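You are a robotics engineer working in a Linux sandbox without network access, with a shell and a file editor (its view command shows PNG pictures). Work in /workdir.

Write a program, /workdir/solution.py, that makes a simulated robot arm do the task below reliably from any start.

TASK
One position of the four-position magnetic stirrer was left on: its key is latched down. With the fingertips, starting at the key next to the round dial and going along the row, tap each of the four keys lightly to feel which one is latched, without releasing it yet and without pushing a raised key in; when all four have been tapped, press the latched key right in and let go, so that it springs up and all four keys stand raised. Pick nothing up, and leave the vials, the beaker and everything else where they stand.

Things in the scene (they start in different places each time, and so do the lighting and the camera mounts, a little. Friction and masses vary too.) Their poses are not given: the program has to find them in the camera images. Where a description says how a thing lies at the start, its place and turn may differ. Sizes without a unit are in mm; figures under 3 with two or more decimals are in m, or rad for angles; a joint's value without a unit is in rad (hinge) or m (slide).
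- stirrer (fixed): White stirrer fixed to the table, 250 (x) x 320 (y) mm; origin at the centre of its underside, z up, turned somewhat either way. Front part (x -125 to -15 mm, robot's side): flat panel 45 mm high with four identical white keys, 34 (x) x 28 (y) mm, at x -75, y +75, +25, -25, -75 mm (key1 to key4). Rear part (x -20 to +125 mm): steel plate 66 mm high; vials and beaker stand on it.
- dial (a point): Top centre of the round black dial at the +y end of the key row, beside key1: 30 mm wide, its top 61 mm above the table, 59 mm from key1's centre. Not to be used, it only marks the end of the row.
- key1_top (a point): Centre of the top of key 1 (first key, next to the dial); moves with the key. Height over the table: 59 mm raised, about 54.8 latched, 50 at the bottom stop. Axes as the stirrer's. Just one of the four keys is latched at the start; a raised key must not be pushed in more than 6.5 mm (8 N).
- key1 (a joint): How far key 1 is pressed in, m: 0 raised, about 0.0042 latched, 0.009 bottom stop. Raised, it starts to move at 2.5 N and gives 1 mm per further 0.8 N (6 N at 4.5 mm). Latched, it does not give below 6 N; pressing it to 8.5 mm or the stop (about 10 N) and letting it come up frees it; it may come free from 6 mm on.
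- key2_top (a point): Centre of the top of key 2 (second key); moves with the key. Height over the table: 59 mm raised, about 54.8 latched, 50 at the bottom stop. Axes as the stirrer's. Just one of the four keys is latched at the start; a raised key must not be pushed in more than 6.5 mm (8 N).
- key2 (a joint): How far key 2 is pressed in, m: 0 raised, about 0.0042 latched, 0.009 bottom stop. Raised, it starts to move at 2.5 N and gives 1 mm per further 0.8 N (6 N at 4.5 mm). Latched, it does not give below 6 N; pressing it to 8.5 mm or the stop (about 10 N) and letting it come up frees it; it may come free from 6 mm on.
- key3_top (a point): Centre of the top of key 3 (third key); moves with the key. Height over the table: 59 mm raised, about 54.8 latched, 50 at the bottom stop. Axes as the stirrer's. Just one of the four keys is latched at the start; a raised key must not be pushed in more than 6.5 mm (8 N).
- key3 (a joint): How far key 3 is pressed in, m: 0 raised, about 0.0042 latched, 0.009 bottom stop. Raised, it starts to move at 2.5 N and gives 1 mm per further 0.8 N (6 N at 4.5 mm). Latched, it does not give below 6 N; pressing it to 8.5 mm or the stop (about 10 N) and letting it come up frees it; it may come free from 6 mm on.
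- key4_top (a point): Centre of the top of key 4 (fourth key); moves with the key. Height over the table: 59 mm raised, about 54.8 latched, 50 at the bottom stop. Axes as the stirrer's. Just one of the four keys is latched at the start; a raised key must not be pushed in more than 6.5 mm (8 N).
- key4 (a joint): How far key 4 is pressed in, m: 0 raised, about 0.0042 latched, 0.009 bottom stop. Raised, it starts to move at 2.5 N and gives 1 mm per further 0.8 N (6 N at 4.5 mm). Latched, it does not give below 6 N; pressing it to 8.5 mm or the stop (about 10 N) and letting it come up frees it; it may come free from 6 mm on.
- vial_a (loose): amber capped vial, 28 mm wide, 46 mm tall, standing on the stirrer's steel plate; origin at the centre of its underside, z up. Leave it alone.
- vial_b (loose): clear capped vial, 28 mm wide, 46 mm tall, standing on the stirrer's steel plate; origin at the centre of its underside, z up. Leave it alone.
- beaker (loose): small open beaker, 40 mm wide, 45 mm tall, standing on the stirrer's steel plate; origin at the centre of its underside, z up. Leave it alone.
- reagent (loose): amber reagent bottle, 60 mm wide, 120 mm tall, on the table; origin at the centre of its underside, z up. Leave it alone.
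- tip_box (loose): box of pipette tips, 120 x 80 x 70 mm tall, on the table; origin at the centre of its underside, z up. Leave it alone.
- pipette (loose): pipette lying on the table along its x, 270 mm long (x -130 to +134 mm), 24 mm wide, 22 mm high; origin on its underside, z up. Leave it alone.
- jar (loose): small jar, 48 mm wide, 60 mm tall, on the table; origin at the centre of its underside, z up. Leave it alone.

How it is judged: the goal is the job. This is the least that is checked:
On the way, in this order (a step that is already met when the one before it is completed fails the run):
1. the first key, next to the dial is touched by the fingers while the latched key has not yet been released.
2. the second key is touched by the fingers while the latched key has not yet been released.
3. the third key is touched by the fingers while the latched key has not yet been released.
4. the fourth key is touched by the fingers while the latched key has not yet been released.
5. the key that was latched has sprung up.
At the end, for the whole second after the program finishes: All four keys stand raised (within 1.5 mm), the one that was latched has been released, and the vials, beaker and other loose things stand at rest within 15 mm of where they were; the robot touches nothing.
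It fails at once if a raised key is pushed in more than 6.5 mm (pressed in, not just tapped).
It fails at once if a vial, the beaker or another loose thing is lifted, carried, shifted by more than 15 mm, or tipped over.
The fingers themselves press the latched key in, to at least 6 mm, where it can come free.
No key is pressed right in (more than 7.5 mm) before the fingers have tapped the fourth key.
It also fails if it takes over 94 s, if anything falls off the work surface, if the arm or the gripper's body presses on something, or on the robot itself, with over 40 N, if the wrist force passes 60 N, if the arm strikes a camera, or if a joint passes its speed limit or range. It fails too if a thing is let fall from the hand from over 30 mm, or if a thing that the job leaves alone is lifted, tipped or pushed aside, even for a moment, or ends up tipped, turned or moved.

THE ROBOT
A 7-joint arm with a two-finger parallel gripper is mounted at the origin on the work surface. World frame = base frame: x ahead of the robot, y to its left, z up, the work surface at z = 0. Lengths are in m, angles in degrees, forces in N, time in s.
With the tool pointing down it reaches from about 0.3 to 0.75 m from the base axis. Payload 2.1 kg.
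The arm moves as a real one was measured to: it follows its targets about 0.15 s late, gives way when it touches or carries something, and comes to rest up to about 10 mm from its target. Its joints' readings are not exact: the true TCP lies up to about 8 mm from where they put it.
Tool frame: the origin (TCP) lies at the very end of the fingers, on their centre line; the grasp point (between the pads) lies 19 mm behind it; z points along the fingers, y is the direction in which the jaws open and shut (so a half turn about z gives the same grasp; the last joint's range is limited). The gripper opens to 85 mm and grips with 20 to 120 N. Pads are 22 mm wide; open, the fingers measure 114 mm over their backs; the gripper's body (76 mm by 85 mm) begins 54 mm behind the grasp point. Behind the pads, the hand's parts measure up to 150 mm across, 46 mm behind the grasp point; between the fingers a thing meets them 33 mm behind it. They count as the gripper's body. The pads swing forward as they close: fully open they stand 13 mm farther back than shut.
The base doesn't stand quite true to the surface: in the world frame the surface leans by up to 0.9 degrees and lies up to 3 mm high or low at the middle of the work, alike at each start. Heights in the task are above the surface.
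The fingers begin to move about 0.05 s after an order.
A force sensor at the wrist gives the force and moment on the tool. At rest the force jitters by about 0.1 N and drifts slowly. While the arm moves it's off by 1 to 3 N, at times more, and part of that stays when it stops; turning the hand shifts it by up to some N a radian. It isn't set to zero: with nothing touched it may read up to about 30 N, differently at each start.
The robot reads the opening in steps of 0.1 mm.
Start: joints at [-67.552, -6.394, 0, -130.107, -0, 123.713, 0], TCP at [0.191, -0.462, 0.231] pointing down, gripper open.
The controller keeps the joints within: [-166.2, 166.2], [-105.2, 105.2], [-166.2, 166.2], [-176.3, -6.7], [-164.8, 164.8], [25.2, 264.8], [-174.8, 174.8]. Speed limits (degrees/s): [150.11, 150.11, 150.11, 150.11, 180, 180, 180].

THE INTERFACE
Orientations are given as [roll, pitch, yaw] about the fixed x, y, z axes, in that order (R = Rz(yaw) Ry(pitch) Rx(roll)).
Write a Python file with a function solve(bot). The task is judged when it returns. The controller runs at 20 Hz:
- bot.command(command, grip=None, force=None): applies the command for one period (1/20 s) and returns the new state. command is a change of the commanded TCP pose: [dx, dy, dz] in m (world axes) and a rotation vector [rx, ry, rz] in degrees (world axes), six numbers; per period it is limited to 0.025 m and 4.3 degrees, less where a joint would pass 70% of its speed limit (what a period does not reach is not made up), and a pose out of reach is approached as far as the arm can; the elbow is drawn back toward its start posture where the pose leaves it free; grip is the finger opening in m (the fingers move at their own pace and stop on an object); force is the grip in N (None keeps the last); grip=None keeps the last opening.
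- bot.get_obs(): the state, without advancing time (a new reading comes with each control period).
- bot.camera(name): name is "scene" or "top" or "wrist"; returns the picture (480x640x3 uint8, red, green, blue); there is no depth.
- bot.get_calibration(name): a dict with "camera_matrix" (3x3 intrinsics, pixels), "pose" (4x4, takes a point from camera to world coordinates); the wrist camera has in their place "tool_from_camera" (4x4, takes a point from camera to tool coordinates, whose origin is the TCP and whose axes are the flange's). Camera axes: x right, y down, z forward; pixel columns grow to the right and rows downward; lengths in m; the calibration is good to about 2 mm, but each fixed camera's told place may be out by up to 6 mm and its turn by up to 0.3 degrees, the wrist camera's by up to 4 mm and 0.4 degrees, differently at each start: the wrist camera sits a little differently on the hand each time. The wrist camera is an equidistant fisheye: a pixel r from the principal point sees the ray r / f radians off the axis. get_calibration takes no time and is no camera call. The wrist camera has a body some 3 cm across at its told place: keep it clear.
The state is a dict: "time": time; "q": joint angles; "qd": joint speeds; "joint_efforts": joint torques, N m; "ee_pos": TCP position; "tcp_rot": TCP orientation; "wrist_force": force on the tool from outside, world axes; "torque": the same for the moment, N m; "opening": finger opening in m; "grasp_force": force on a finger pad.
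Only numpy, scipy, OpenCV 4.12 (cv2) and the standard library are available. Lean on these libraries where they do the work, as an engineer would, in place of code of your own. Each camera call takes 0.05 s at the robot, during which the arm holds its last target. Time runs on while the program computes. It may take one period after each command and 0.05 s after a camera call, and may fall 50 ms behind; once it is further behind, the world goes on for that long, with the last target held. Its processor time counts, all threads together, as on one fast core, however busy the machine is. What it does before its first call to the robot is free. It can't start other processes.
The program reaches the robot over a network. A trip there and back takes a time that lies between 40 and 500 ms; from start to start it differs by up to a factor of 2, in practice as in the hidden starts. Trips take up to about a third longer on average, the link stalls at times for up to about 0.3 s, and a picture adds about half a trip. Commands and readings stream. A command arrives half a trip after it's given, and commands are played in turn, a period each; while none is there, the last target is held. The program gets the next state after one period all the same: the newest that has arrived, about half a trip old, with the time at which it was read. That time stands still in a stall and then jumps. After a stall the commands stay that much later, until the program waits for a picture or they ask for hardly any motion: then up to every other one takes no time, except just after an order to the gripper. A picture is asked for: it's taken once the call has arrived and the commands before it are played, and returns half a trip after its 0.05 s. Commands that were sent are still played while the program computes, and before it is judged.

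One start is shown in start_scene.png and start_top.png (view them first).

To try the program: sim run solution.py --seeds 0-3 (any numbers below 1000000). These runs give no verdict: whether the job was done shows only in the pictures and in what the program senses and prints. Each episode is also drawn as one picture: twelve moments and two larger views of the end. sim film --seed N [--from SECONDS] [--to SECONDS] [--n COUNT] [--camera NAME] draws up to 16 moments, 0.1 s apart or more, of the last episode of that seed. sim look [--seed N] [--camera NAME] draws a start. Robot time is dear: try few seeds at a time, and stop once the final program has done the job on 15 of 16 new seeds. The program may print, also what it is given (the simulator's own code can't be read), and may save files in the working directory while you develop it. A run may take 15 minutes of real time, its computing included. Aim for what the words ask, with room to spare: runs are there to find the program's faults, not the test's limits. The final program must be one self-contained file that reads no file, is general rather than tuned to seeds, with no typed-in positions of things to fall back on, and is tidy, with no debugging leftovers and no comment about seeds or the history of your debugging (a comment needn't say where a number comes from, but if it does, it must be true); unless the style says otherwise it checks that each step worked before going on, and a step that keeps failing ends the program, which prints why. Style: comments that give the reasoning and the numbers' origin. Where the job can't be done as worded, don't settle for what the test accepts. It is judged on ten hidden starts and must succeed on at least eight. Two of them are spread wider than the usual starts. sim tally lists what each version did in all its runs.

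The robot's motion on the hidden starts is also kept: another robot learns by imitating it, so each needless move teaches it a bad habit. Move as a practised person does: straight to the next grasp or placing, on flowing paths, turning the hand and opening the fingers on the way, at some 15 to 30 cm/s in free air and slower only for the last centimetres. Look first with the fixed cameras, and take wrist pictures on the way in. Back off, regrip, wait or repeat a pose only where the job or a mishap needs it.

View /workdir/start_scene.png

View /workdir/start_top.png

```bash
cd /workdir; ls -la; sim --help; sim run --help; sim look --help; sim film --help; python3 -V; nproc
```

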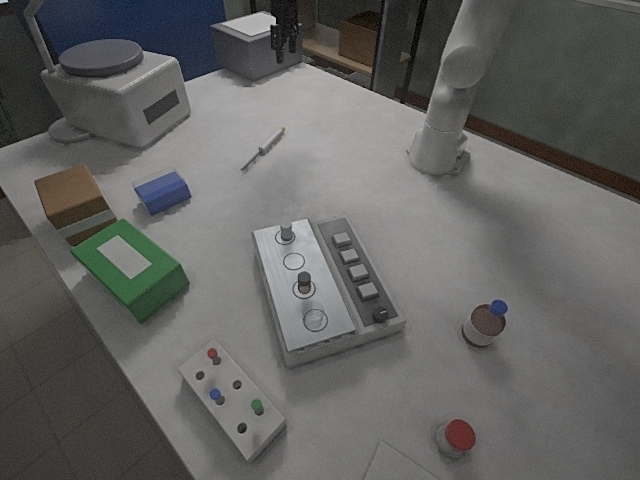

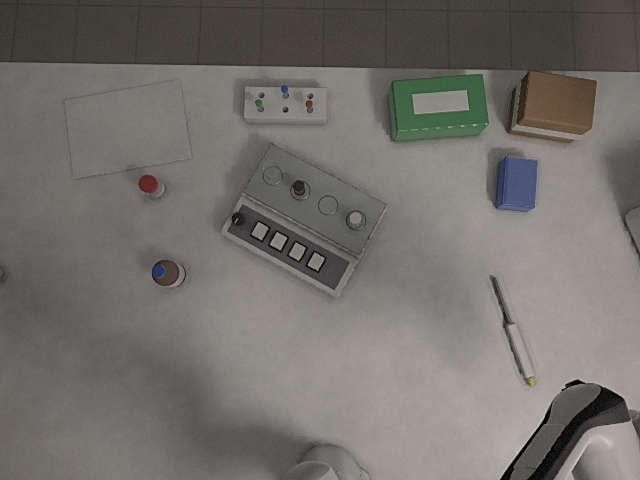

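```text
total 808
drwxr-xr-x  3 agent agent   4096 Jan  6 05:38 .
drwxr-xr-x 23 root  root    4096 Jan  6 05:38 ..
drwxr-xr-x  2 agent agent   4096 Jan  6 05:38 pics
-rw-r--r--  1 agent agent 430272 Jan  1  1970 start_scene.png
-rw-r--r--  1 agent agent 377937 Jan  1  1970 start_top.png
usage: sim [-h] {run,look,film,tally} ...

positional arguments:
  {run,look,film,tally}

options:
  -h, --help            show this help message and exit
usage: sim run [-h] [--seeds SEEDS] [--film] program

positional arguments:
  program

options:
  -h, --help     show this help message and exit
  --seeds SEEDS
  --film
usage: sim look [-h] [--seed SEED] [--camera CAMERA]

options:
  -h, --help       show this help message and exit
  --seed SEED
  --camera CAMERA
usage: sim film [-h] [--seed SEED] [--from START] [--to STOP] [--n N]
                [--camera CAMERA]

options:
  -h, --help       show this help message and exit
  --seed SEED
  --from START
  --to STOP
  --n N
  --camera CAMERA
Python 3.13.15
4
```

```bash
cd /workdir; mkdir -p d; cat > grab.py <<'E'
import numpy as np, cv2, pickle, time
def solve(bot):
    o=bot.get_obs(); print(o)
    D={}
    for n in ("top","scene","wrist"):
        D[n]=bot.camera(n); D[n+"_cal"]=bot.get_calibration(n); print(n,D[n+"_cal"], bot.get_obs()["time"])
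    D["obs"]=o
    pickle.dump(D,open("d/g_%d.pkl"%(time.time()*1000%1e9),"wb"))
E
sim run grab.py --seeds 0-1; ls d pics; for s in 2 3 4 5; do sim look --seed $s --camera top; done; sim look --seed 0 --camera wrist; ls pics
```

```text
seed 0: ran (2.49 s)
  peaks (forces smoothed over 0.04 s; joint_speed as a share of its limit): {'wrist_N': 0.05, 'joint_speed': 0.0}
  printed:
    {'time': 0.0, 'q': array([-6.75531179e+01, -6.43438757e+00,  2.68924664e-03, -1.30156911e+02,
            3.88142703e-06,  1.23702790e+02,  2.64804598e-03]), 'qd': array([-0.09598286, -0.05208369, -0.08318281, -0.01986382,  0.04428079,
            0.13874344,  0.04071749]), 'joint_efforts': array([ 2.40014200e-01, -2.67095528e+01,  1.92110327e-01,  2.29250512e+01,
            6.63879661e-01,  2.42391387e+00, -1.32703882e-02]), 'ee_pos': array([ 0.19080436, -0.46179341,  0.23125695]), 'tcp_rot': array([ 1.79999701e+02,  1.97328748e-02, -6.75530959e+01]), 'wrist_force': array([  3.76388222,   7.31843508, -12.26375294]), 'torque': array([ 0.22541751, -0.0098427 ,  0.06127167]), 'grasp_force': 0.0, 'opening': 0.085386}
    top {'camera_matrix': array([[504.69608136,   0.        , 322.43578427],
           [  0.        , 504.69608136, 240.69575683],
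           [  0.        ,   0.        ,   1.        ]]), 'pose': array([[-7.28650323e-03, -9.89760791e-01,  1.42549934e-01,
             3.83570296e-01],
           [-9.99961947e-01,  6.52813996e-03, -5.78694749e-03,
             6.85672061e-05],
           [ 4.79710781e-03, -1.42586676e-01, -9.89770694e-01,
             1.19918677e+00],
           [ 0.00000000e+00,  0.00000000e+00,  0.00000000e+00,
             1.00000000e+00]])} 0.2667
    scene {'camera_matrix': array([[334.96924926,   0.        , 318.23299336],
           [  0.        , 334.96924926, 238.70783728],
           [  0.        ,   0.        ,   1.        ]]), 'pose': array([[-0.70199709,  0.55673858, -0.44411963,  0.88181829],
           [ 0.71207609,  0.55934097, -0.4243646 ,  0.34252699],
           [ 0.01215416, -0.61414969, -0.78909596,  0.68258812],
           [ 0.        ,  0.        ,  0.        ,  1.        ]])} 0.65
    wrist {'camera_matrix': array([[371.64829954,   0.        , 319.17266255],
           [  0.        , 371.64829954, 240.09455358],
           [  0.        ,   0.        ,   1.        ]]), 'tool_from_camera': array([[-1.13432762e-03,  9.58904367e-01,  2.83727207e-01,
            -7.18548744e-02],
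           [-9.99999314e-01, -1.00483296e-03, -6.01944815e-04,
             9.17750557e-03],
           [-2.92109062e-04, -2.83727695e-01,  9.58904849e-01,
            -1.42579465e-01],
           [ 0.00000000e+00,  0.00000000e+00,  0.00000000e+00,
             1.00000000e+00]])} 1.075
seed 1: ran (2.52 s)
  peaks (forces smoothed over 0.04 s; joint_speed as a share of its limit): {'wrist_N': 0.05, 'joint_speed': 0.0}
  printed:
    {'time': 0.0, 'q': array([-6.75514181e+01, -6.43282976e+00,  3.18688146e-04, -1.30158603e+02,
            4.84061403e-04,  1.23707286e+02, -7.11784394e-04]), 'qd': array([-0.08208395, -0.01678543,  0.09815551,  0.06236147,  0.05621172,
            0.06659722,  0.067948  ]), 'joint_efforts': array([ 2.42469980e-01, -2.66912795e+01,  2.00894985e-01,  2.29468036e+01,
            6.80157315e-01,  2.43093211e+00, -1.35564995e-02]), 'ee_pos': array([ 0.19080349, -0.461801  ,  0.23123689]), 'tcp_rot': array([-1.79999633e+02,  1.84865452e-02, -6.75506583e+01]), 'wrist_force': array([ 1.11311328, -6.91680617, -3.16075375]), 'torque': array([ 0.01878042, -0.00834525,  0.00741882]), 'grasp_force': 0.0, 'opening': 0.085386}
    top {'camera_matrix': array([[504.69608136,   0.        , 322.43578427],
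           [  0.        , 504.69608136, 240.69575683],
           [  0.        ,   0.        ,   1.        ]]), 'pose': array([[-1.99591777e-02, -9.88295215e-01,  1.51242186e-01,
             3.66259512e-01],
           [-9.99800388e-01,  1.98661605e-02, -2.12614110e-03,
             1.07023996e-02],
           [-9.03346473e-04, -1.51254432e-01, -9.88494451e-01,
             1.22037630e+00],
           [ 0.00000000e+00,  0.00000000e+00,  0.00000000e+00,
             1.00000000e+00]])} 0.2833
    scene {'camera_matrix': array([[334.96924926,   0.        , 318.23299336],
           [  0.        , 334.96924926, 238.70783728],
           [  0.        ,   0.        ,   1.        ]]), 'pose': array([[-0.66252436,  0.58475647, -0.46810398,  0.88425722],
           [ 0.74898121,  0.52502885, -0.40419285,  0.32100196],
           [ 0.00941371, -0.6183887 , -0.78581601,  0.64425165],
           [ 0.        ,  0.        ,  0.        ,  1.        ]])} 0.6667
    wrist {'camera_matrix': array([[371.64829954,   0.        , 319.17266255],
           [  0.        , 371.64829954, 240.09455358],
           [  0.        ,   0.        ,   1.        ]]), 'tool_from_camera': array([[-1.13432762e-03,  9.58904367e-01,  2.83727207e-01,
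            -7.18546868e-02],
           [-9.99999314e-01, -1.00483296e-03, -6.01944815e-04,
             9.17761575e-03],
           [-2.92109062e-04, -2.83727695e-01,  9.58904849e-01,
            -1.42574001e-01],
           [ 0.00000000e+00,  0.00000000e+00,  0.00000000e+00,
             1.00000000e+00]])} 1.0917
2 run
d:
g_213948502.pkl
g_213948816.pkl

pics:
picture: /workdir/pics/look_1.png
picture: /workdir/pics/look_2.png
picture: /workdir/pics/look_3.png
picture: /workdir/pics/look_4.png
picture: /workdir/pics/look_5.png
look_1.png
look_2.png
look_3.png
look_4.png
look_5.png
```

```bash
cd /workdir; for s in 6 7 8 9 10 11 12 13; do sim look --seed $s --camera top >/dev/null; done; python3 -c "
import cv2,numpy as np
ims=[cv2.imread('pics/look_%d.png'%i) for i in [1,2,3,4,6,7,8,9,10,11,12,13]]
print(ims[0].shape)
cv2.imwrite('d/m.png',np.vstack([np.hstack(ims[i:i+3]) for i in range(0,12,3)]))"
```

View /workdir/d/m.png

View /workdir/pics/look_5.png

```text
(480, 640, 3)
```

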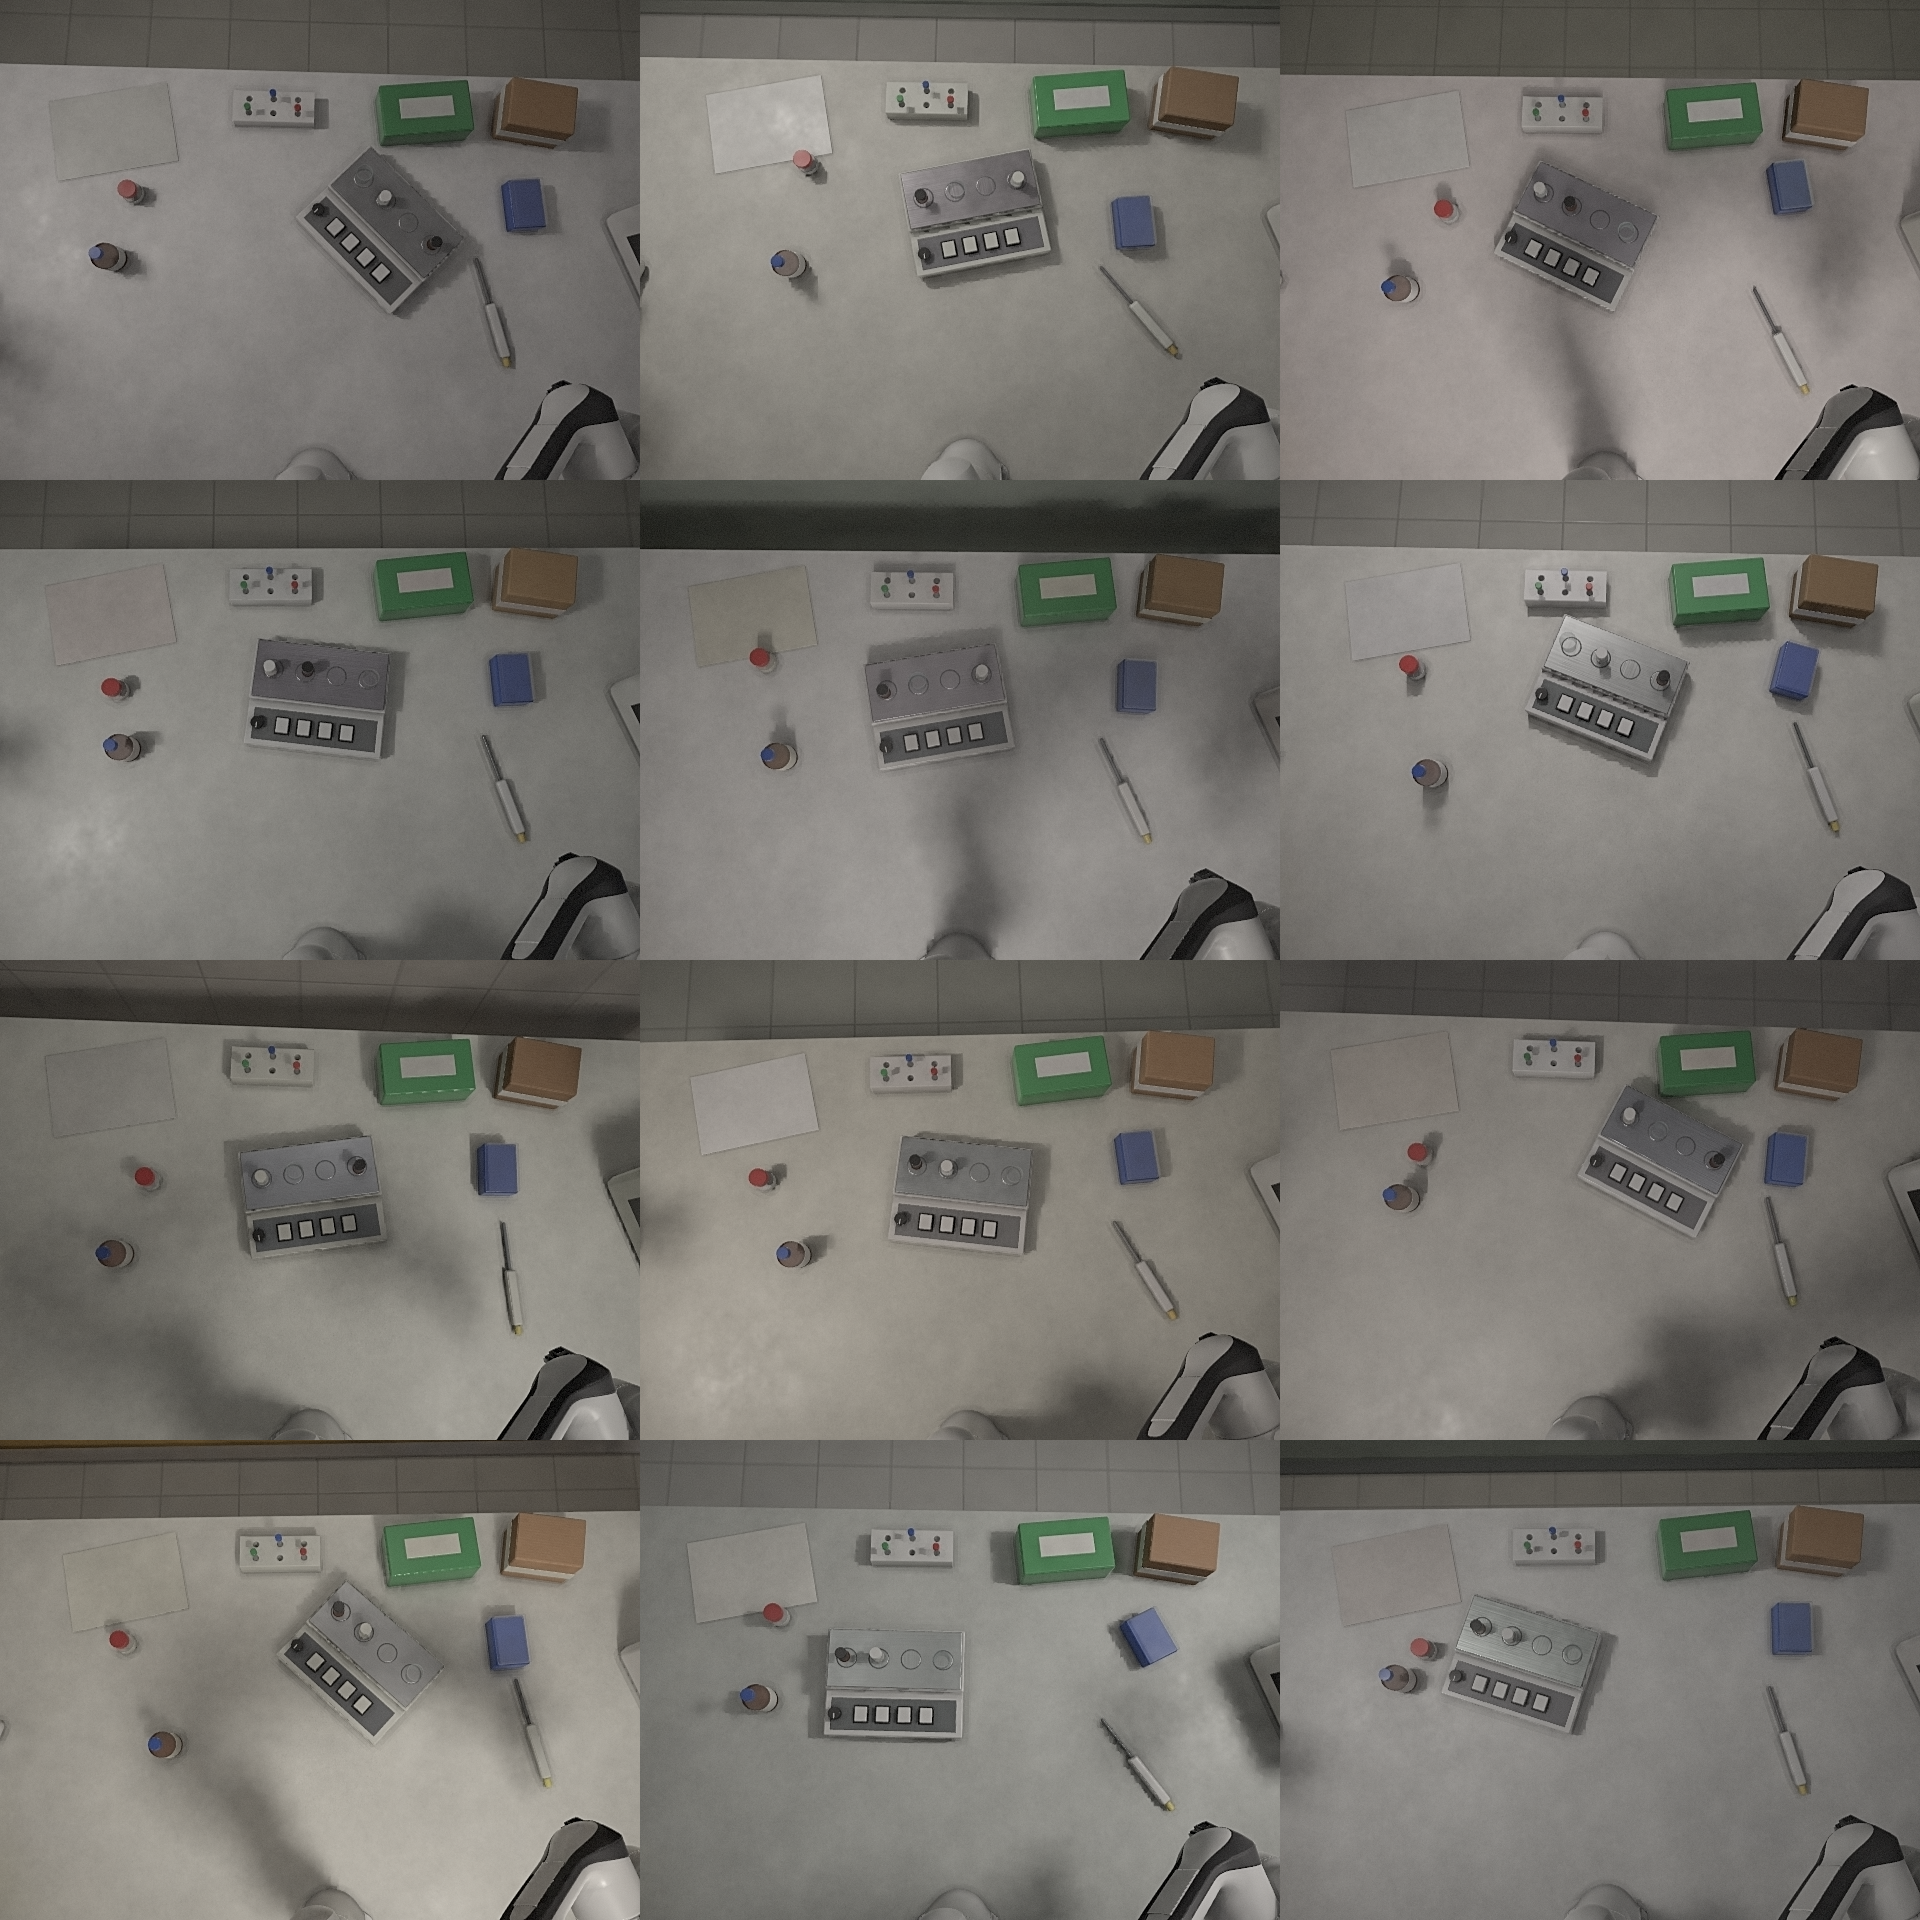

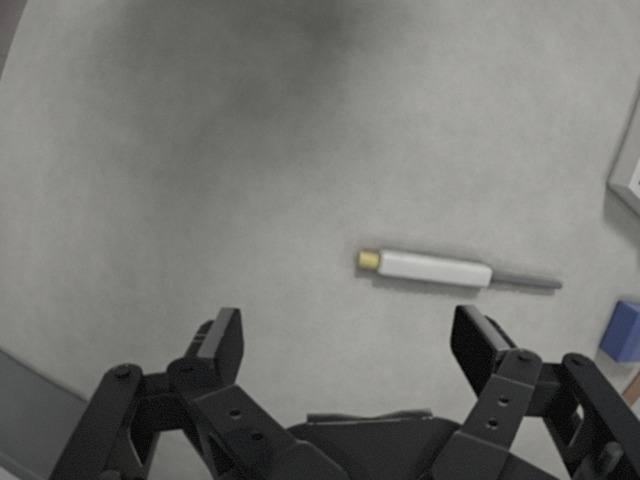

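```bash
cd /workdir; cat > vis.py <<'E'
import itertools
import cv2
import numpy as np
from scipy.spatial.transform import Rotation

KEY_SIZE=(0.034,0.028); KEY_PITCH=0.05; KEY_TOP=0.059
class View:
    def __init__(s,image,K,pose,fisheye):
        s.gray=cv2.cvtColor(image,cv2.COLOR_RGB2GRAY); s.K=np.asarray(K); s.pose=np.asarray(pose); s.fisheye=fisheye
    def project(s,P):
        c=(P-s.pose[:3,3])@s.pose[:3,:3]
        r=np.maximum(np.hypot(c[...,0],c[...,1]),1e-9)
        k=np.arctan2(r,c[...,2])/r if s.fisheye else 1/c[...,2]
        return c[...,:2]*k[...,None]*s.K[0,0]+s.K[:2,2]
    def rays(s,px):
        u=(np.asarray(px,float)-s.K[:2,2])/s.K[0,0]
        r=np.maximum(np.linalg.norm(u,axis=-1,keepdims=True),1e-9)
        d=np.concatenate([u*np.sin(r)/r,np.cos(r)] if s.fisheye else [u,np.ones_like(r)],-1)
        return d@s.pose[:3,:3].T
    def on_plane(s,px,z):
        d=s.rays(px); o=s.pose[:3,3]
        return o+d*((z-o[2])/d[...,2:])
def blobs(v):
    g=cv2.GaussianBlur(v.gray,(0,0),0.7)
    out=[]
    for t in range(50,231,12):
        cs,h=cv2.findContours((g>t).astype(np.uint8),cv2.RETR_CCOMP,cv2.CHAIN_APPROX_NONE)
        for c,hh in zip(cs,h[0] if cs else []):
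            if hh[3]>=0 or not 24<len(c)<500: continue
            p=v.on_plane(c[:,0],KEY_TOP)[:,:2].astype(np.float32)*1000
            ctr,wh,a=cv2.minAreaRect(p)
            s,l=sorted(wh)
            if 18<s<36 and 24<l<46 and cv2.contourArea(p)>0.78*s*l: out.append((ctr[0]/1000,ctr[1]/1000))
    groups=[]
    for p in np.array(out):
        for gq in groups:
            if np.linalg.norm(gq[0]-p)<0.008: gq.append(p);break
        else: groups.append([p])
    return np.array([np.median(g,0) for g in groups])
def row(v):
    B=blobs(v); best=None
    for a,b in itertools.permutations(B,2):
        if a[1]<b[1] or abs(np.linalg.norm(a-b)-0.15)>0.02: continue
        want=np.linspace(a,b,4); d=np.linalg.norm(want[:,None]-B,axis=2)
        e=d.min(1).max()
        if e<0.006 and (best is None or e<best[0]): best=(e,B[d.argmin(1)])
    return best,len(B)
E
cat > t1.py <<'E'
from vis import *
import pickle,glob,time
D=pickle.load(open(sorted(glob.glob('d/g_*'))[0],'rb'))
c=D['top_cal']
for i in [1,2,3,4,6,7,8,9,10,11,12,13]:
    t=time.time(); r=row(View(cv2.imread('pics/look_%d.png'%i)[...,::-1].copy(),c['camera_matrix'],c['pose'],False))
    print(i,r[1],r[0] and (round(r[0][0],4),r[0][1].round(3).tolist()),round(time.time()-t,3))
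E
python3 t1.py
cat vis.py > exp1.py; cat >> exp1.py <<'E'
import pickle,time
def solve(bot):
    L=[];P=[]
    c=bot.get_calibration("top"); im=bot.camera("top")
    K=row(View(im,c['camera_matrix'],c['pose'],False))[0][1]
    u=K[0]-K[3]; yaw=np.degrees(np.arctan2(-u[0],u[1])); print(K,yaw)
    o=bot.get_obs(); S=dict(p=np.array(o['ee_pos']),yaw=o['tcp_rot'][2],tag='')
    def step(p,y):
        o=bot.command([*(p-S['p']),0,0,y-S['yaw']],grip=0.0,force=40); S['p']=np.array(p);S['yaw']=y
        L.append((S['tag'],S['p'].copy(),y,o)); return o
    def move(p,y,T):
        p0,y0=S['p'],S['yaw']; n=int(T*20)
        for i in range(1,n+1):
            s=i/n; s=s**3*(10-15*s+6*s*s); step(p0+(p-p0)*s,y0+(y-y0)*s)
    def hold(n):
        for i in range(n): step(S['p'],S['yaw'])
    def pic():
        im=bot.camera('wrist'); P.append((im,bot.get_obs(),len(L)))
    S['tag']='go'
    move(np.r_[(K[0]+K[1])/2,0.15],yaw,3); pic(); hold(10); pic()
    move(np.r_[K[0],0.085],yaw,1); pic(); hold(15); pic()
    for k in range(4):
        S['tag']='down%d'%k
        f0=np.array(L[-1][3]['wrist_force'])
        v=[0.005,0.01,0.005,0.01][k]
        for i in range(200):
            o=step(S['p']-[0,0,v/20],yaw)
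            if o['wrist_force'][2]-f0[2]>4.5 or S['p'][2]<0.035: break
        S['tag']='hold%d'%k; hold(15); pic()
        S['tag']='up%d'%k
        move(np.r_[K[k],0.078],yaw,0.7)
        if k<3: move(np.r_[K[k+1],0.078],yaw,0.7)
        hold(15); pic()
    pickle.dump(dict(L=L,P=P,K=K,yaw=yaw,cal=bot.get_calibration('wrist'),top=(im,c)),open('d/e1_%d.pkl'%round(K[0][1]*1000),'wb'))
E
sim run exp1.py --seeds 0-1; ls d pics
```

```text
1 5 (np.float64(0.0005), [[0.581, -0.036], [0.545, -0.069], [0.51, -0.103], [0.475, -0.137]]) 0.023
2 5 (np.float64(0.0004), [[0.531, 0.025], [0.54, -0.023], [0.549, -0.071], [0.558, -0.119]]) 0.022
3 4 (np.float64(0.0007), [[0.532, 0.152], [0.511, 0.108], [0.489, 0.066], [0.467, 0.022]]) 0.023
4 4 (np.float64(0.0003), [[0.539, 0.087], [0.532, 0.038], [0.526, -0.011], [0.52, -0.06]]) 0.024
6 5 (np.float64(0.0003), [[0.499, 0.111], [0.507, 0.062], [0.515, 0.013], [0.524, -0.035]]) 0.019
7 5 (np.float64(0.0006), [[0.59, 0.08], [0.573, 0.034], [0.554, -0.011], [0.536, -0.057]]) 0.021
8 4 (np.float64(0.0007), [[0.478, 0.081], [0.484, 0.032], [0.491, -0.017], [0.497, -0.066]]) 0.022
9 5 (np.float64(0.0004), [[0.501, 0.079], [0.496, 0.03], [0.49, -0.018], [0.484, -0.066]]) 0.023
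10 5 (np.float64(0.0006), [[0.614, -0.042], [0.591, -0.085], [0.568, -0.128], [0.544, -0.17]]) 0.022
11 4 (np.float64(0.0007), [[0.593, 0.01], [0.56, -0.025], [0.527, -0.061], [0.494, -0.096]]) 0.022
12 5 (np.float64(0.0005), [[0.474, 0.224], [0.473, 0.176], [0.472, 0.127], [0.47, 0.077]]) 0.021
13 4 (np.float64(0.0009), [[0.544, 0.275], [0.529, 0.228], [0.514, 0.182], [0.499, 0.135]]) 0.021
seed 0: ran (40.63 s)
  peaks (forces smoothed over 0.04 s; joint_speed as a share of its limit): {'wrist_N': 7.63, 'joint_speed': 0.17}
  printed:
    [[ 0.56185242 -0.04689669]
     [ 0.55931406 -0.09718369]
     [ 0.55658386 -0.14671043]
     [ 0.55506885 -0.19662479]] -2.5940642329716925
seed 1: ran (40.44 s)
  peaks (forces smoothed over 0.04 s; joint_speed as a share of its limit): {'wrist_N': 7.08, 'joint_speed': 0.26}
  printed:
    [[ 0.5810025   0.14415173]
     [ 0.57789725  0.09394062]
     [ 0.57498404  0.04485244]
     [ 0.57257056 -0.00516005]] -3.232178434888553
seed 0 drawn, picture: /workdir/pics/film_4_0.png
seed 1 drawn, picture: /workdir/pics/film_4_1.png
2 run
d:
e1_-47.pkl
e1_144.pkl
g_213948502.pkl
g_213948816.pkl
m.png

pics:
film_4_0.png
film_4_1.png
look_1.png
look_10.png
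look_11.png
look_12.png
look_13.png
look_2.png
look_3.png
look_4.png
look_5.png
look_6.png
look_7.png
look_8.png
look_9.png
```

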